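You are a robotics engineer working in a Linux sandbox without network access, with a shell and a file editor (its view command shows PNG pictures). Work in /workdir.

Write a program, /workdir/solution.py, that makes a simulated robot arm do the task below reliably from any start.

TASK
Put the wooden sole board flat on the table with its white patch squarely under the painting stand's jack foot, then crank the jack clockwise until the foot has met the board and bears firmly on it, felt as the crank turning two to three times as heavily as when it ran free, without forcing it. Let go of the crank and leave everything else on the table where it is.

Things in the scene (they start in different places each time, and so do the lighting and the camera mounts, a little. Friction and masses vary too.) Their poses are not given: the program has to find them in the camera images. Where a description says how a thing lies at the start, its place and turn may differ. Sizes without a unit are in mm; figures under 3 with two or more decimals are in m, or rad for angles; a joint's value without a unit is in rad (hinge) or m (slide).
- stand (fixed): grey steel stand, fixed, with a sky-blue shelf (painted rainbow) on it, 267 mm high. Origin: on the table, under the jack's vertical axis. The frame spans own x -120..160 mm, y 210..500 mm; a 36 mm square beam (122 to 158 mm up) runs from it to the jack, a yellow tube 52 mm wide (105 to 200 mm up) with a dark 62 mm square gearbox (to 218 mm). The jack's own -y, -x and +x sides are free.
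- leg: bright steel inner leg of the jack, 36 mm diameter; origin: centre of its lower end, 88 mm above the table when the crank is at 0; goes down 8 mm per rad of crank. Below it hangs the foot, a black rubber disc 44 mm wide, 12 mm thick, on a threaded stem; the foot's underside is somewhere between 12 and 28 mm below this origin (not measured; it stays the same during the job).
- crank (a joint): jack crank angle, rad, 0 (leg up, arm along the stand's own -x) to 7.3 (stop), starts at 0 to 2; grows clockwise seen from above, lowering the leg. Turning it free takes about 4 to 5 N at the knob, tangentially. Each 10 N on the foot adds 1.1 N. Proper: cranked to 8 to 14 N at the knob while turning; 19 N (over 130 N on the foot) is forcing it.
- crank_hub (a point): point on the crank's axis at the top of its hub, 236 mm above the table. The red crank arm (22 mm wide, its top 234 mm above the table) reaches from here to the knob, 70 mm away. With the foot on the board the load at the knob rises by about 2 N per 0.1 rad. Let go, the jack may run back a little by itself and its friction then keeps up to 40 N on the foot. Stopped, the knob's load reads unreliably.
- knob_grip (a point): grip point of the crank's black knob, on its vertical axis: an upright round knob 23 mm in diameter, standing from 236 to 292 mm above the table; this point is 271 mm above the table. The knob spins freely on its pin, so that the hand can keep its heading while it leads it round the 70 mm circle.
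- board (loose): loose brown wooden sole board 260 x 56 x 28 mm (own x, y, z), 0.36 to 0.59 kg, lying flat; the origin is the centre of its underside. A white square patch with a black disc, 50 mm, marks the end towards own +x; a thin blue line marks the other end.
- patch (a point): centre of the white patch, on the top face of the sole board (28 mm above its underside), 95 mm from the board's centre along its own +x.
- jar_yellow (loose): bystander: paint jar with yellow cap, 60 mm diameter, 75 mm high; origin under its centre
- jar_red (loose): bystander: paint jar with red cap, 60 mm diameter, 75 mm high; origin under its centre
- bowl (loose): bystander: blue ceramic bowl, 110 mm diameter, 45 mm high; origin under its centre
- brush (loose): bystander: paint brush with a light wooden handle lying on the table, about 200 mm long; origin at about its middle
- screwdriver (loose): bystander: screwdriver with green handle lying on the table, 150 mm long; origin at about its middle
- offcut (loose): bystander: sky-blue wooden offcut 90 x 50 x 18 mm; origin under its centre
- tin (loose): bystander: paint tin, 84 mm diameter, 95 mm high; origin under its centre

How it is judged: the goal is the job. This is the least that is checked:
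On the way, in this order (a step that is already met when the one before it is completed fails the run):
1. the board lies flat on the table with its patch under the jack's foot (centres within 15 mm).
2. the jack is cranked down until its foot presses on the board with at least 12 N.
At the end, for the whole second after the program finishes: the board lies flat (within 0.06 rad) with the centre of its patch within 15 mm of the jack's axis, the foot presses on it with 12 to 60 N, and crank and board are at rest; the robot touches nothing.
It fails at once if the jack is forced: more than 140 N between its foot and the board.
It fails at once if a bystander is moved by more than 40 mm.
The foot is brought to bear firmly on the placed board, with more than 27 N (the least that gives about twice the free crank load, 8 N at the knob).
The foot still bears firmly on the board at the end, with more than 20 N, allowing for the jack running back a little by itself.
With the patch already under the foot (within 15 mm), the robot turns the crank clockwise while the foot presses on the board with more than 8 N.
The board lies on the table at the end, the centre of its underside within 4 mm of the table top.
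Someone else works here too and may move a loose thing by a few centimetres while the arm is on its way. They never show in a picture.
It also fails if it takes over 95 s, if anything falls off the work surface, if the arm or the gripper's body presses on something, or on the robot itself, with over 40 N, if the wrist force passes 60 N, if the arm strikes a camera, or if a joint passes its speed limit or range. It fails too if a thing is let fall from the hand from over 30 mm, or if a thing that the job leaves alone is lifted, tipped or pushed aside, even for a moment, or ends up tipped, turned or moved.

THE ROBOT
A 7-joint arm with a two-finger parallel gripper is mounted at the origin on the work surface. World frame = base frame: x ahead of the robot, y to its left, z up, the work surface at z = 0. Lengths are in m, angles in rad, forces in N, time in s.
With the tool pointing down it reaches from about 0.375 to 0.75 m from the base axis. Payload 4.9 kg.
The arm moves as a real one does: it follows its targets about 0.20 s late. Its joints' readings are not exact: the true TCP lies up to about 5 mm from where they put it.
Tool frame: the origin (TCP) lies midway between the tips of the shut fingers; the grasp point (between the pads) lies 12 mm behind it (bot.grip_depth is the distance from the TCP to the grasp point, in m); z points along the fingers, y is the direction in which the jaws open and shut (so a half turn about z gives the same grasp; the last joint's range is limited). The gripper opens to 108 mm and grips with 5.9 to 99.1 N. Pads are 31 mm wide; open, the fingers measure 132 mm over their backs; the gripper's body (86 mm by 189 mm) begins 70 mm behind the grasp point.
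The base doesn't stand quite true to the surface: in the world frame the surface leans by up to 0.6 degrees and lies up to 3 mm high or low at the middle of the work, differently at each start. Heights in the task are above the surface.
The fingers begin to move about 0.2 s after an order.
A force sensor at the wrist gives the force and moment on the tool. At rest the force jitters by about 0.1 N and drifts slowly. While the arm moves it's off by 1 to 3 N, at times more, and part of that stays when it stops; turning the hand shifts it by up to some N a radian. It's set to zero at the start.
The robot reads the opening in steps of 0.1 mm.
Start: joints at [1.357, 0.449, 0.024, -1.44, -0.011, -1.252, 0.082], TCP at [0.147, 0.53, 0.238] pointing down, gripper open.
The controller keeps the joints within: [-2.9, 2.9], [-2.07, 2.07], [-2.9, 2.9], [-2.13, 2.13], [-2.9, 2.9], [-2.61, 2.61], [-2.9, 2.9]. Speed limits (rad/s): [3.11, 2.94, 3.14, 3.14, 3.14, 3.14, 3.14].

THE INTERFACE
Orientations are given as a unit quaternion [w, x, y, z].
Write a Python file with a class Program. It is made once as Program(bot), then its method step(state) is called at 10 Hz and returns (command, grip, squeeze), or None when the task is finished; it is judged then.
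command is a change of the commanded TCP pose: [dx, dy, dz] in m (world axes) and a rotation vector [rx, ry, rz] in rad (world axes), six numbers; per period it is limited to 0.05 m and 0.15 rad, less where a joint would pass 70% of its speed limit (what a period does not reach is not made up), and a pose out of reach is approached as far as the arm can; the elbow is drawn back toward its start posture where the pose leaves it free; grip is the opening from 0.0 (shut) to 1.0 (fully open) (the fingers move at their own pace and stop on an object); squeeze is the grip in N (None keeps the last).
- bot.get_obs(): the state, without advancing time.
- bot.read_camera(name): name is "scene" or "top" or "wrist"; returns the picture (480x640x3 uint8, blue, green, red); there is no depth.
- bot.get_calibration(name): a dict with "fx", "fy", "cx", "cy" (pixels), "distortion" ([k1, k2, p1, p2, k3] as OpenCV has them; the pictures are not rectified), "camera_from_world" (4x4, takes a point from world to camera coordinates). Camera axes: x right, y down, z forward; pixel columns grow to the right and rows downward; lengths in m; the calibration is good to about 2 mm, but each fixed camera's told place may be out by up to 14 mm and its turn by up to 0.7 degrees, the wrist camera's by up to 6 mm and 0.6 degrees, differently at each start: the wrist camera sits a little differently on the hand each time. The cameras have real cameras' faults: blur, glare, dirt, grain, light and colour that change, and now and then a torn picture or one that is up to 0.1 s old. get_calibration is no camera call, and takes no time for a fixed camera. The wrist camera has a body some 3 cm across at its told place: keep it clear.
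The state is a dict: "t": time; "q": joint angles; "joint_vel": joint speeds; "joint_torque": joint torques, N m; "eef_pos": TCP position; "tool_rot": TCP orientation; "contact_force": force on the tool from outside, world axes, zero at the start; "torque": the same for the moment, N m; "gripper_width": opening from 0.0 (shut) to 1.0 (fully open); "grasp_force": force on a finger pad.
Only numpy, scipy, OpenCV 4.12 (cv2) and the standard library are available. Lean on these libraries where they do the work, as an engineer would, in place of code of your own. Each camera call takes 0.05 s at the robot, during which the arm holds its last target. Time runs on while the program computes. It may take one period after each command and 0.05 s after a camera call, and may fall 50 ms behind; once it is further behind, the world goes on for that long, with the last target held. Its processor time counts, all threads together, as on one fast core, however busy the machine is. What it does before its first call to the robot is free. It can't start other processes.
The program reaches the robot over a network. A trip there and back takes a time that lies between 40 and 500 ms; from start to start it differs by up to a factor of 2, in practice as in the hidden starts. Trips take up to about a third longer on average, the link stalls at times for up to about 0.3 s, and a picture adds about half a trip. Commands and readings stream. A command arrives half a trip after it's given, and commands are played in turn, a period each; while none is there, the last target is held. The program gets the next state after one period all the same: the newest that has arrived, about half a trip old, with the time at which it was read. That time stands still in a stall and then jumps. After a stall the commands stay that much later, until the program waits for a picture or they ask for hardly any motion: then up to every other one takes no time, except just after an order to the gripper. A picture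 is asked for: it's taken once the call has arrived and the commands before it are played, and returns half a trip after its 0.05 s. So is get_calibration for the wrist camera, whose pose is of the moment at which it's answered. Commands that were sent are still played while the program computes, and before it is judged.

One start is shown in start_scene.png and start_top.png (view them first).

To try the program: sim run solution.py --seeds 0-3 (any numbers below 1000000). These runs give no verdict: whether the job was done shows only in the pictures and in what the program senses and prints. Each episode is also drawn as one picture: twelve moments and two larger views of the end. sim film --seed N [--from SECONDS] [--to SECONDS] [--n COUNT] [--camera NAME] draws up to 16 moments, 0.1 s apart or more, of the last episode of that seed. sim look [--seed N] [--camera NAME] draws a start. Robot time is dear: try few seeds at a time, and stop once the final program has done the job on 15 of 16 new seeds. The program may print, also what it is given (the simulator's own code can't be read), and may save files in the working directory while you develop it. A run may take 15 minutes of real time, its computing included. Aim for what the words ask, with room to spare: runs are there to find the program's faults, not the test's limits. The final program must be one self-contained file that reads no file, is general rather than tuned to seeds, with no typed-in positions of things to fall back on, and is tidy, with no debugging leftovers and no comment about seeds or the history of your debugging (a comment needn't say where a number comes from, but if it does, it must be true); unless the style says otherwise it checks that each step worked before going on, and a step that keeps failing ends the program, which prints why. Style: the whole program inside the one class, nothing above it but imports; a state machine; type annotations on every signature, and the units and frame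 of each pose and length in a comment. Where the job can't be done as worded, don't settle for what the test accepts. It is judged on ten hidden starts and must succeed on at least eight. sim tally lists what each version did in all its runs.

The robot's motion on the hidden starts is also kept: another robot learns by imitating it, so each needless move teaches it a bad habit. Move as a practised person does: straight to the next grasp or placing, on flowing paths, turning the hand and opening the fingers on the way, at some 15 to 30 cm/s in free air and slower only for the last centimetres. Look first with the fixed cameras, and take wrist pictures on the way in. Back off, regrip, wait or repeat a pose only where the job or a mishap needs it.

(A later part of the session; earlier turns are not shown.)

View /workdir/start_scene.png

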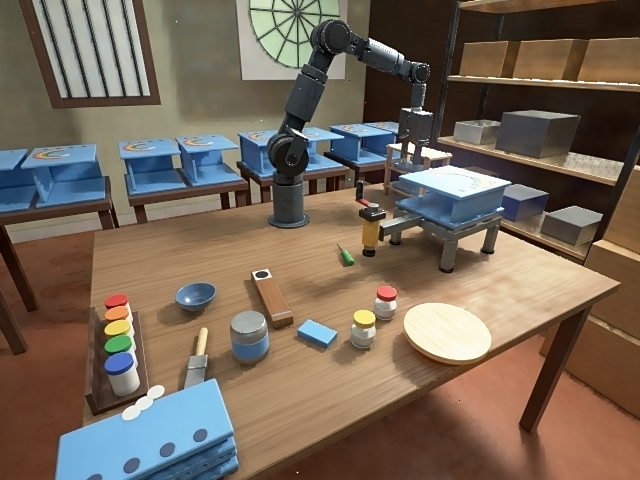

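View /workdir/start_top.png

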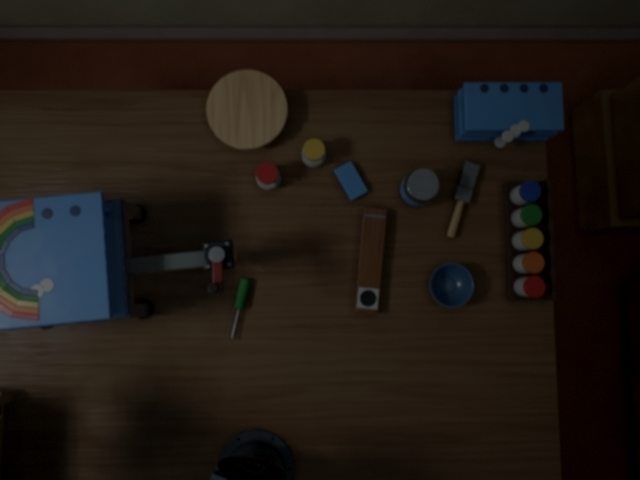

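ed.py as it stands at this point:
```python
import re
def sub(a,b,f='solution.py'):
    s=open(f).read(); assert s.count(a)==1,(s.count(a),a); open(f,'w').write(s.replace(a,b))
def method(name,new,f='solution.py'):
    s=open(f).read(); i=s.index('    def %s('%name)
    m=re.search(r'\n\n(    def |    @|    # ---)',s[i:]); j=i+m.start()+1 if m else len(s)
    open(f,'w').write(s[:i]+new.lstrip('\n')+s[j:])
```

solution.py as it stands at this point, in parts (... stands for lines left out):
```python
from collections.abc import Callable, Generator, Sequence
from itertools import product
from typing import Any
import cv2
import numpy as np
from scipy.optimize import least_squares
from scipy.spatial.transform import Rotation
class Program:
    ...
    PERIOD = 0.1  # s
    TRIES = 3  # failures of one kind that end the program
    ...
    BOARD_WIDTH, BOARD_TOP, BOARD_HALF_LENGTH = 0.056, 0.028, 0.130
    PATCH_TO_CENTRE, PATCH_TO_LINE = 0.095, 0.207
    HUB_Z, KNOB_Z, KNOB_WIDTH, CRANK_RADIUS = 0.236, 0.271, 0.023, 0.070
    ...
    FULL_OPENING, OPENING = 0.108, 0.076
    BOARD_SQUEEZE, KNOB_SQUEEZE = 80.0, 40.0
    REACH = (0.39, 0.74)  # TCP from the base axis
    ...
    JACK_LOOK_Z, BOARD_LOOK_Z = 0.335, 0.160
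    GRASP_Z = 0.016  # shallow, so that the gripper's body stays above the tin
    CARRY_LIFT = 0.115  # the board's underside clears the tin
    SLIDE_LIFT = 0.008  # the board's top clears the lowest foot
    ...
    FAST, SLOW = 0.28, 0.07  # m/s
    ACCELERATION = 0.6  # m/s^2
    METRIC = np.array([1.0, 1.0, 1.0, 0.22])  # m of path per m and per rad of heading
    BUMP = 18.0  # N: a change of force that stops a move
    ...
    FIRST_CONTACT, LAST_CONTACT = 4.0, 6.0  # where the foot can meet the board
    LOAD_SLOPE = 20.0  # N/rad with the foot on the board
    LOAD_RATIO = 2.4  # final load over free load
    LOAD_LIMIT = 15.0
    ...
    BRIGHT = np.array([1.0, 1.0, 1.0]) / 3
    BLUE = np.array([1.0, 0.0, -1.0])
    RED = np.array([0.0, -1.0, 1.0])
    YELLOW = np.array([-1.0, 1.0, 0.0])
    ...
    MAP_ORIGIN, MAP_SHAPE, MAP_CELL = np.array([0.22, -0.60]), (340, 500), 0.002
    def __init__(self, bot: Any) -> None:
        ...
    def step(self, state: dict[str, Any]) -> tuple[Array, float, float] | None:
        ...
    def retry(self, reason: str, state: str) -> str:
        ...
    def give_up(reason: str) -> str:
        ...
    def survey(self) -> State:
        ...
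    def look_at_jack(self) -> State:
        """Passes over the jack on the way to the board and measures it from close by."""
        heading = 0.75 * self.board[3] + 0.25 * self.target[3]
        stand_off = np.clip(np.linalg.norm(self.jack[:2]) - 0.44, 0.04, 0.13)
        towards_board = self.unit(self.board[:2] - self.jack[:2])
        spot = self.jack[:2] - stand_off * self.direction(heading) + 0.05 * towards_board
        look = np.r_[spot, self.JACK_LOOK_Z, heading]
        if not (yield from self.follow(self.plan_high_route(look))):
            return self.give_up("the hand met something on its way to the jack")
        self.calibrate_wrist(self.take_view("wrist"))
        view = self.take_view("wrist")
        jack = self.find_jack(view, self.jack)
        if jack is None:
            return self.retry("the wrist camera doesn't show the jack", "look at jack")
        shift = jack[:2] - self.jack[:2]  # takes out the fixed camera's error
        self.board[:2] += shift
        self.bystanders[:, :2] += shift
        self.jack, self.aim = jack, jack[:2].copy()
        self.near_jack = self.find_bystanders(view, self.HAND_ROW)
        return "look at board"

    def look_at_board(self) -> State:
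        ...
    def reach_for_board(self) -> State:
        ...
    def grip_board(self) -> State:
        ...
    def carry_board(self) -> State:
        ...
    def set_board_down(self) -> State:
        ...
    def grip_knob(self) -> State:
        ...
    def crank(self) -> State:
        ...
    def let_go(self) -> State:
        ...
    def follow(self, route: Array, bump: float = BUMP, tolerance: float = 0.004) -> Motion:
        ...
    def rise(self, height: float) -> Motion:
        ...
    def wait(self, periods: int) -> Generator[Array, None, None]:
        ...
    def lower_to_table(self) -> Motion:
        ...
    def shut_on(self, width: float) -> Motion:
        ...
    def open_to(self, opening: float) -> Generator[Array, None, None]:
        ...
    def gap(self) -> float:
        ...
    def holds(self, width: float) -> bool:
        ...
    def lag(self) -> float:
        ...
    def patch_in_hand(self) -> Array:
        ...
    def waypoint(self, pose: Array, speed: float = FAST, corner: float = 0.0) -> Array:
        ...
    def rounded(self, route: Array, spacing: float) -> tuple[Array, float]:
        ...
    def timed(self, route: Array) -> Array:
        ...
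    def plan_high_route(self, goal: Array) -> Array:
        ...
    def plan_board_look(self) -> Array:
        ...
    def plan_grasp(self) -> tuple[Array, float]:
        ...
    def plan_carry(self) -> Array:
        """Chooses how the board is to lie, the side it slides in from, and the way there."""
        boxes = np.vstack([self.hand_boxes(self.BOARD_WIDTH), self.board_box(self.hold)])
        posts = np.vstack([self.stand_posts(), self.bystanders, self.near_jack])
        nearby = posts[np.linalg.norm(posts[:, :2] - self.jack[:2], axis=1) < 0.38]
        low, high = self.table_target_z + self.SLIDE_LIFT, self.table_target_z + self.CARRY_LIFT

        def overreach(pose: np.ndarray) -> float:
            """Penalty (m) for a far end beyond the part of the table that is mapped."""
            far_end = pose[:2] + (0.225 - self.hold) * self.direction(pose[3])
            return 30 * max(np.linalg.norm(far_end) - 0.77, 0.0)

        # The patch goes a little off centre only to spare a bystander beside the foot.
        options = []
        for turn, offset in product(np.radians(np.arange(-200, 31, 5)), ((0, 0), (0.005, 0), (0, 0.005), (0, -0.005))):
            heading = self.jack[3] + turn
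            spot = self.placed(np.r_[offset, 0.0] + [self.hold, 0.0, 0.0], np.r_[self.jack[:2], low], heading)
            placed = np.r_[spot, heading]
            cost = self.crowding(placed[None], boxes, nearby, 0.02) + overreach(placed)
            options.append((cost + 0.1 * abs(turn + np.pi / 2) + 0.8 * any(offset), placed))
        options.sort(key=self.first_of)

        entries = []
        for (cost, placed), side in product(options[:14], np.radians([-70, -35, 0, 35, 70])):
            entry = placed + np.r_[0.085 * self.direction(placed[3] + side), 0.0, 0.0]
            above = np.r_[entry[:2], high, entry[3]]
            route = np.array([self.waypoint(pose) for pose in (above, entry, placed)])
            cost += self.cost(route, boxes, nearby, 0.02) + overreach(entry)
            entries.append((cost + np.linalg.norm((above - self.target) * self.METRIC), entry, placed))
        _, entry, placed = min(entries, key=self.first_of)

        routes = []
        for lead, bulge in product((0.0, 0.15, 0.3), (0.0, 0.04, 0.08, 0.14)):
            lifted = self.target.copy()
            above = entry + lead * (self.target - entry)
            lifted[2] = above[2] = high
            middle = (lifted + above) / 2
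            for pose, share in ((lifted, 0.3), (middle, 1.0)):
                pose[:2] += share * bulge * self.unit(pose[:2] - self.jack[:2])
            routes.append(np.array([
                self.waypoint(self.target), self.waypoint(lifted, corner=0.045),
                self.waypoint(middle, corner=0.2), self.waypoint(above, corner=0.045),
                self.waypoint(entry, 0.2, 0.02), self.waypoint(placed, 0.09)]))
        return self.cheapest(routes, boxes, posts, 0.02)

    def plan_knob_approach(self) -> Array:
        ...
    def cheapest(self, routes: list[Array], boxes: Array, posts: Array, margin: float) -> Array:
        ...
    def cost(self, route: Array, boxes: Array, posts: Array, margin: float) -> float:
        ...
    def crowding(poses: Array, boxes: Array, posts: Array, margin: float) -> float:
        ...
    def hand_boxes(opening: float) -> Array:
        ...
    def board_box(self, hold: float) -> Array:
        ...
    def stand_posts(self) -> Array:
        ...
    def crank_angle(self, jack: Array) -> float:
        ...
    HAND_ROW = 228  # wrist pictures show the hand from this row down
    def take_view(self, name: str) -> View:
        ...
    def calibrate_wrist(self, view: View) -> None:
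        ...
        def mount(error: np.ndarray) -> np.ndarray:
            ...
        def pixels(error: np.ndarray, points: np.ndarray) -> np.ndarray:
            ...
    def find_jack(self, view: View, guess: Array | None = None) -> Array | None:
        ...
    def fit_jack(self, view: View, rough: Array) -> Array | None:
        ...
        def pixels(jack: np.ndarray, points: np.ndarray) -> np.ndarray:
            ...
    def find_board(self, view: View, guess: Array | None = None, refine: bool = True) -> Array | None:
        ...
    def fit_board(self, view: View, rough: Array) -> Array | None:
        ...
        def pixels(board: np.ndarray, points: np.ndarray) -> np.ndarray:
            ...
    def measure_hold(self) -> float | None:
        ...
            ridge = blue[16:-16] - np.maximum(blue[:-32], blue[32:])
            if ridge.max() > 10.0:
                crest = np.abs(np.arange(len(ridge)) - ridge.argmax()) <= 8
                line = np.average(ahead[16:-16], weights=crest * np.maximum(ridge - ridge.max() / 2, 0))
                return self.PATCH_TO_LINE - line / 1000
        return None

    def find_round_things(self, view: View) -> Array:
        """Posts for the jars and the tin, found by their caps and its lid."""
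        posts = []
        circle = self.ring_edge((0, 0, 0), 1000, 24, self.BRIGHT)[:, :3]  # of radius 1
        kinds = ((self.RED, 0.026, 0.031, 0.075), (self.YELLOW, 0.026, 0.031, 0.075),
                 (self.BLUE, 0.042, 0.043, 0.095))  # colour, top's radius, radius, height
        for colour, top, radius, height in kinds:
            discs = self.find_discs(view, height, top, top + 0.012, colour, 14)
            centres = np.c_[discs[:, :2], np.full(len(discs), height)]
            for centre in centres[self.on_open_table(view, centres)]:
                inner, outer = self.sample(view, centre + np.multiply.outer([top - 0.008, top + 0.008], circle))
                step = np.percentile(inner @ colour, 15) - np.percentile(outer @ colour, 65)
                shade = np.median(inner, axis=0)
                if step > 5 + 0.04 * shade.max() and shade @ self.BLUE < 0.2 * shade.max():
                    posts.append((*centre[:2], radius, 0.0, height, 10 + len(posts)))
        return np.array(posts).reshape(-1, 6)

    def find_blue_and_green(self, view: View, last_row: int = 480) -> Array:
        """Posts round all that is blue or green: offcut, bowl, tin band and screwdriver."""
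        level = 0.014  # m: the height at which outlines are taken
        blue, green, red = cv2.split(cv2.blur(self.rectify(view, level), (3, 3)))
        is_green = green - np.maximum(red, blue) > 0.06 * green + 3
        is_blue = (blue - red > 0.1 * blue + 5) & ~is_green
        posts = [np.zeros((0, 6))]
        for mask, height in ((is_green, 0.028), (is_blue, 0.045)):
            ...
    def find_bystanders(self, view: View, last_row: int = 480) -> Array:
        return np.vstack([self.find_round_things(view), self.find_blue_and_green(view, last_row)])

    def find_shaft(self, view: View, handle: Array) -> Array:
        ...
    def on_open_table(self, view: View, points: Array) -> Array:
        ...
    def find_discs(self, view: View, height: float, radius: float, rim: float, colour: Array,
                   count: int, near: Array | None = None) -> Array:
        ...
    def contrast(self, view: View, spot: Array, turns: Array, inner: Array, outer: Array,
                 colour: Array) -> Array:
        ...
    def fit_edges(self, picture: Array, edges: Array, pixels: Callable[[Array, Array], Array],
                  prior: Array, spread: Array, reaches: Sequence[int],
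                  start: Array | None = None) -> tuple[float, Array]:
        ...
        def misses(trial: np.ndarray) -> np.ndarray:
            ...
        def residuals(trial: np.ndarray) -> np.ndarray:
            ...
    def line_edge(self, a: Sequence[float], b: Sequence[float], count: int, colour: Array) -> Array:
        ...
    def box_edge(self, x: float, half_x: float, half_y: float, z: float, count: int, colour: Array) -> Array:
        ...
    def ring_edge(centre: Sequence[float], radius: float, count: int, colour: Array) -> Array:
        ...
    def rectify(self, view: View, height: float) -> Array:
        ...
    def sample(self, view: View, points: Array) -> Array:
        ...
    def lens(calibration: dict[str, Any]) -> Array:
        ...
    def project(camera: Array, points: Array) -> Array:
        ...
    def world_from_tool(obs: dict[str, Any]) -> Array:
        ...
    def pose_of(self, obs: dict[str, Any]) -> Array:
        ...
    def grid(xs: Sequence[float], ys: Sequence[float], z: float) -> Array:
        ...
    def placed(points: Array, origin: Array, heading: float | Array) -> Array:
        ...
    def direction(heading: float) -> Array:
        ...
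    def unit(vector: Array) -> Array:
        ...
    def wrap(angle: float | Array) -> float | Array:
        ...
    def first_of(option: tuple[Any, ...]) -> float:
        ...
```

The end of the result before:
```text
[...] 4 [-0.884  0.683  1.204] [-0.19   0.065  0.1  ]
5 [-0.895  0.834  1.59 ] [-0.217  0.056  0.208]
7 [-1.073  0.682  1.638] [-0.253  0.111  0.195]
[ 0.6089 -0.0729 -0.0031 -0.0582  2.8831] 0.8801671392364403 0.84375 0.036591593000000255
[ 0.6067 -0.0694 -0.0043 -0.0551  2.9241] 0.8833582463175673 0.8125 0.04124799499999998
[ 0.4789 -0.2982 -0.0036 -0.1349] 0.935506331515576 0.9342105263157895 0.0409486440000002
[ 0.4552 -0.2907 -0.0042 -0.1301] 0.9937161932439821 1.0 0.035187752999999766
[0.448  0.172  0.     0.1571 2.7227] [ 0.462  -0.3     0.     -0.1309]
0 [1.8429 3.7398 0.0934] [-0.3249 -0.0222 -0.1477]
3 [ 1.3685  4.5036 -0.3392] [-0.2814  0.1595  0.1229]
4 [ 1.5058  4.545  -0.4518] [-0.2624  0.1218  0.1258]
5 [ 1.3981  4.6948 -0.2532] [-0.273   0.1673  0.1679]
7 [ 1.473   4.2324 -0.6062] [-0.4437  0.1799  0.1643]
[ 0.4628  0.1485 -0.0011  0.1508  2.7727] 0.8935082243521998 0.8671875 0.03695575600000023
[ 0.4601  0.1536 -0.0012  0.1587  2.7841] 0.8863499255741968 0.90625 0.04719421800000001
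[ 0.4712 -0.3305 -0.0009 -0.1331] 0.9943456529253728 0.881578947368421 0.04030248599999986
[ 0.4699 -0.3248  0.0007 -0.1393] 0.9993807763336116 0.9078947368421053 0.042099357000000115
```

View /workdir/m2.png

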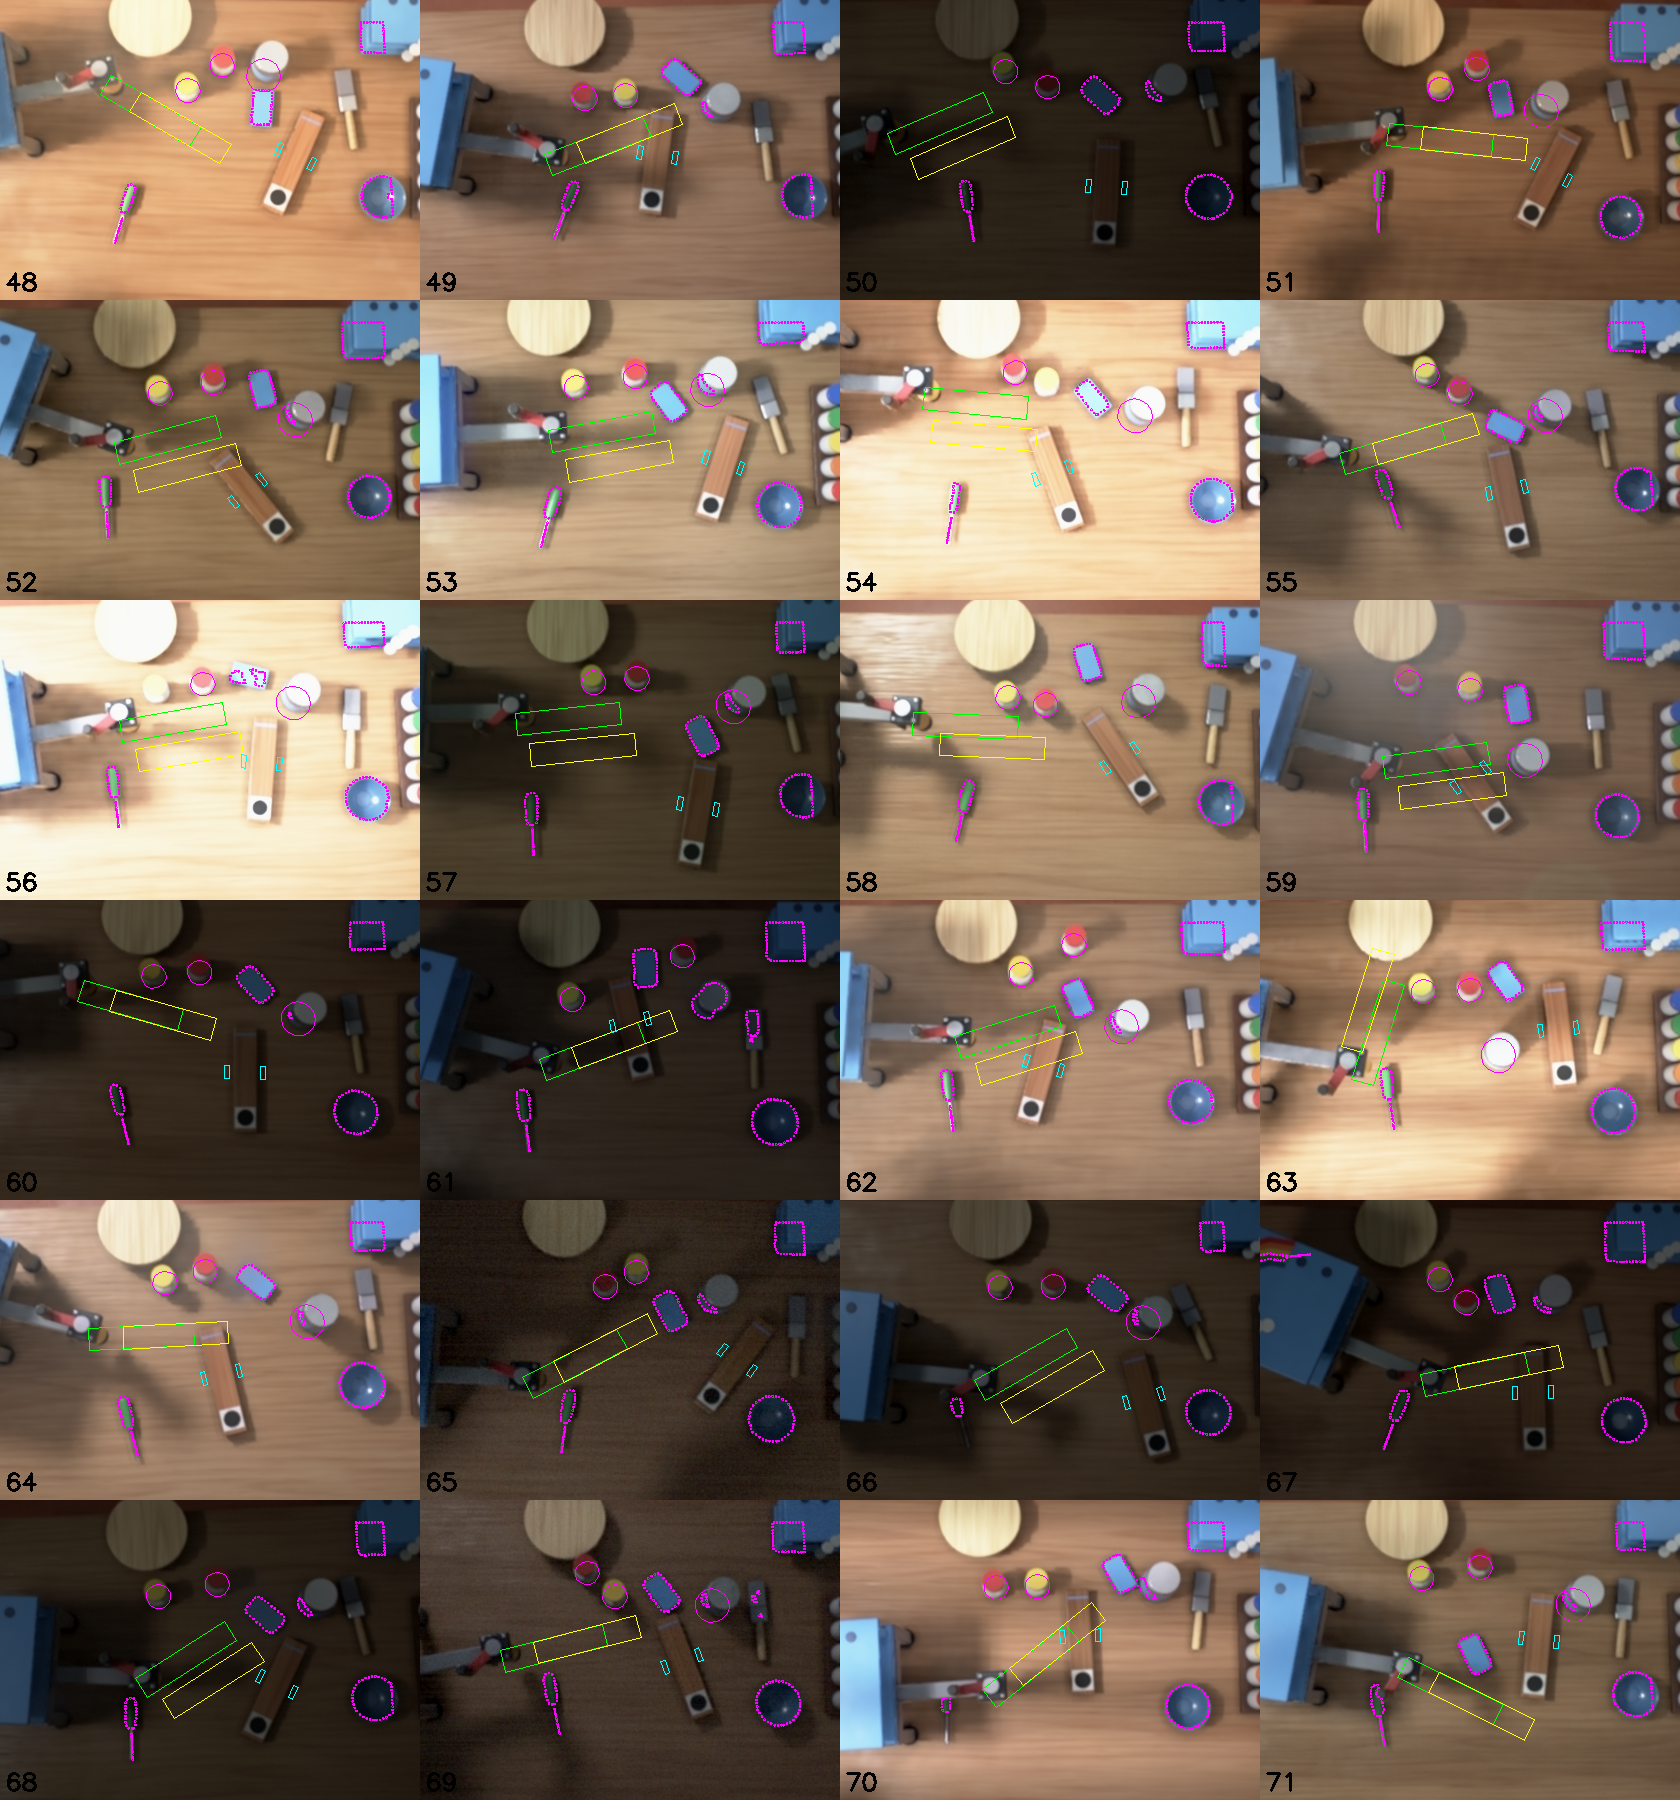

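```bash
cd /workdir; cat > e2.py <<'E'
from ed import *
method('find_round_things','''
    def find_round_things(self, view: View) -> Array:
        """Posts for the jars and the tin, found by their red and yellow caps and its grey lid."""
        greyness = -np.abs(view[0] - view[0][..., ::-1])
        circle = self.ring_edge((0, 0, 0), 1000, 24, self.BRIGHT)[:, :3]  # of radius 1
        kinds = ((view, self.RED, 0.026, 0.031, 0.075),  # with top's radius, radius, height
                 (view, self.YELLOW, 0.026, 0.031, 0.075),
                 ((greyness, view[1]), 1.5 * self.BRIGHT, 0.042, 0.043, 0.095))
        posts = []
        for source, colour, top, radius, height in kinds:
            discs = self.find_discs(source, height, top, top + 0.012, colour, 14)
            centres = np.c_[discs[:, :2], np.full(len(discs), height)]
            for centre in centres[self.on_open_table(view, centres)]:
                rings = centre + np.multiply.outer([top - 0.008, top + 0.008], circle)
                inner, outer = self.sample(source, rings) @ colour
                step = np.percentile(inner, 15) - np.percentile(outer, 65)
                if step > 4 + 0.035 * self.sample(view, rings[0]).mean():
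                    posts.append((*centre[:2], radius, 0.0, height, 10 + len(posts)))
        return np.array(posts).reshape(-1, 6)
''')
sub("""        for (cost, placed), side in product(options[:14], np.radians([-70, -35, 0, 35, 70])):
            entry = placed + np.r_[0.085 * self.direction(placed[3] + side), 0.0, 0.0]
""","""        for (cost, placed), side, slide in product(options[:12], np.radians([-70, -35, 0, 35, 70]), (0.07, 0.085)):
            entry = placed + np.r_[slide * self.direction(placed[3] + side), 0.0, 0.0]
""")
sub("self.follow(self.plan_high_route(look))","self.follow(self.plan_high_route(look), tolerance=0.03)")
sub("""        self.calibrate_wrist(self.take_view("wrist"))
""","""        self.calibrate_wrist(self.take_view("wrist"))
        yield from self.follow(np.array([self.waypoint(look)] * 2), tolerance=0.003)
""")
E
python3 e2.py
cat > devtail.py <<'E'

import pickle as _pk
_Base=Program
class _Rec:
    def __init__(s,bot,p): s.b=bot;s.p=p;s.grip_depth=bot.grip_depth
    def get_obs(s): return s.b.get_obs()
    def get_calibration(s,n): return s.b.get_calibration(n)
    def read_camera(s,n):
        s.raw=s.b.read_camera(n);return s.raw
class Program(_Base):
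    def __init__(s,bot):
        s.log=[];s.pics=[];s.name='survey';s.checked=False;s.notes=[]
        super().__init__(_Rec(bot,s))
        np.set_printoptions(precision=4,suppress=True,linewidth=150)
        for k,f in list(s.states.items()): s.states[k]=s.wrapstate(k,f)
    def wrapstate(s,k,f):
        def g():
            s.name=k;s.notes.append('%s@%.1f'%(k,s.obs['t']))
            r=yield from f()
            if r=='end':
                s.notes.append('end@%.1f'%s.obs['t']);s.name='check'
                if CHECK and k=='let go':
                    h=s.target[3];p=np.r_[s.jack[:2]+.125*s.direction(h),.33,h];q=p.copy();q[2]=.13;q[:2]+=.0*s.direction(h)
                    yield from s.follow(np.array([s.waypoint(s.target),s.waypoint(p,corner=.03),s.waypoint(q+[0,0,.09,0])]),tolerance=.001)
                    s.take_view('wrist')
                print(' | '.join(s.notes));print('jack',s.jack,'crank0 %.2f'%s.crank_angle(s.jack),'board',s.board,'hold %.4f'%s.hold,'aim',s.aim-s.jack[:2])
                _pk.dump(dict(log=s.log,pics=s.pics,jack=s.jack,board=s.board,rest=s.rest_force,by=s.bystanders,nj=s.near_jack,nb=s.near_board),open('d/run_%s.pkl'%s.key,'wb'))
            return r
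        return g
    def take_view(s,n):
        v=super().take_view(n);s.pics.append((s.name,n,s.bot.raw,v[1],s.bot.get_obs()))
        if len(s.pics)==1: s.key='%d'%(abs(v[1].sum())*1000%100000);print('key',s.key)
        return v
    def measure_hold(s):
        h=super().measure_hold();s.notes.append('hold=%s'%(h and round(h,4)));return h
    def step(s,st):
        r=super().step(st);s.log.append((s.name,st,s.target.copy(),s.opening));return r
E
cat > go.sh <<'E'
(cat solution.py; echo "CHECK=${2:-True}"; cat devtail.py) > dev.py; sim run dev.py --seeds $1
E
bash go.sh 0-1
```

```text
seed 0: ran (26.54 s, 0.38 s of it while the program computed)
  peaks (forces smoothed over 0.04 s; joint_speed as a share of its limit): {'wrist_N': 11.96, 'joint_speed': 0.39}
  printed:
    key 80782
    look at jack@0.0 | look at board@3.5 | reach for board@5.7 | grip board@7.5 | hold=0.1108 | carry board@8.0 | set board down@12.5 | hold=0.1106 | grip knob@14.1 | crank@17.6 | let go@21.7 | end@23.1
    jack [ 0.5119  0.0662 -0.0004 -0.3393  1.1592] crank0 1.64 board [ 0.3859 -0.3238  0.0035  0.5005] hold 0.1106 aim [0. 0.]
seed 1: ran (29.72 s, 0.36 s of it while the program computed)
  peaks (forces smoothed over 0.04 s; joint_speed as a share of its limit): {'wrist_N': 21.47, 'joint_speed': 0.21}
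  printed:
    key 63491
    look at jack@0.0 | look at board@3.5 | reach for board@6.3 | grip board@8.1 | hold=0.1108 | carry board@8.7 | set board down@13.5 | hold=0.111 | grip knob@15.5 | crank@19.2 | let go@24.6 | end@26.0
    jack [ 0.4592  0.1551 -0.0015  0.1565  2.7769] crank0 0.52 board [ 0.4701 -0.3245  0.0013 -0.1358] hold 0.1110 aim [-0.  0.]
seed 0 drawn, picture: /workdir/pics/film_8_0.png
seed 1 drawn, picture: /workdir/pics/film_8_1.png
2 run
```

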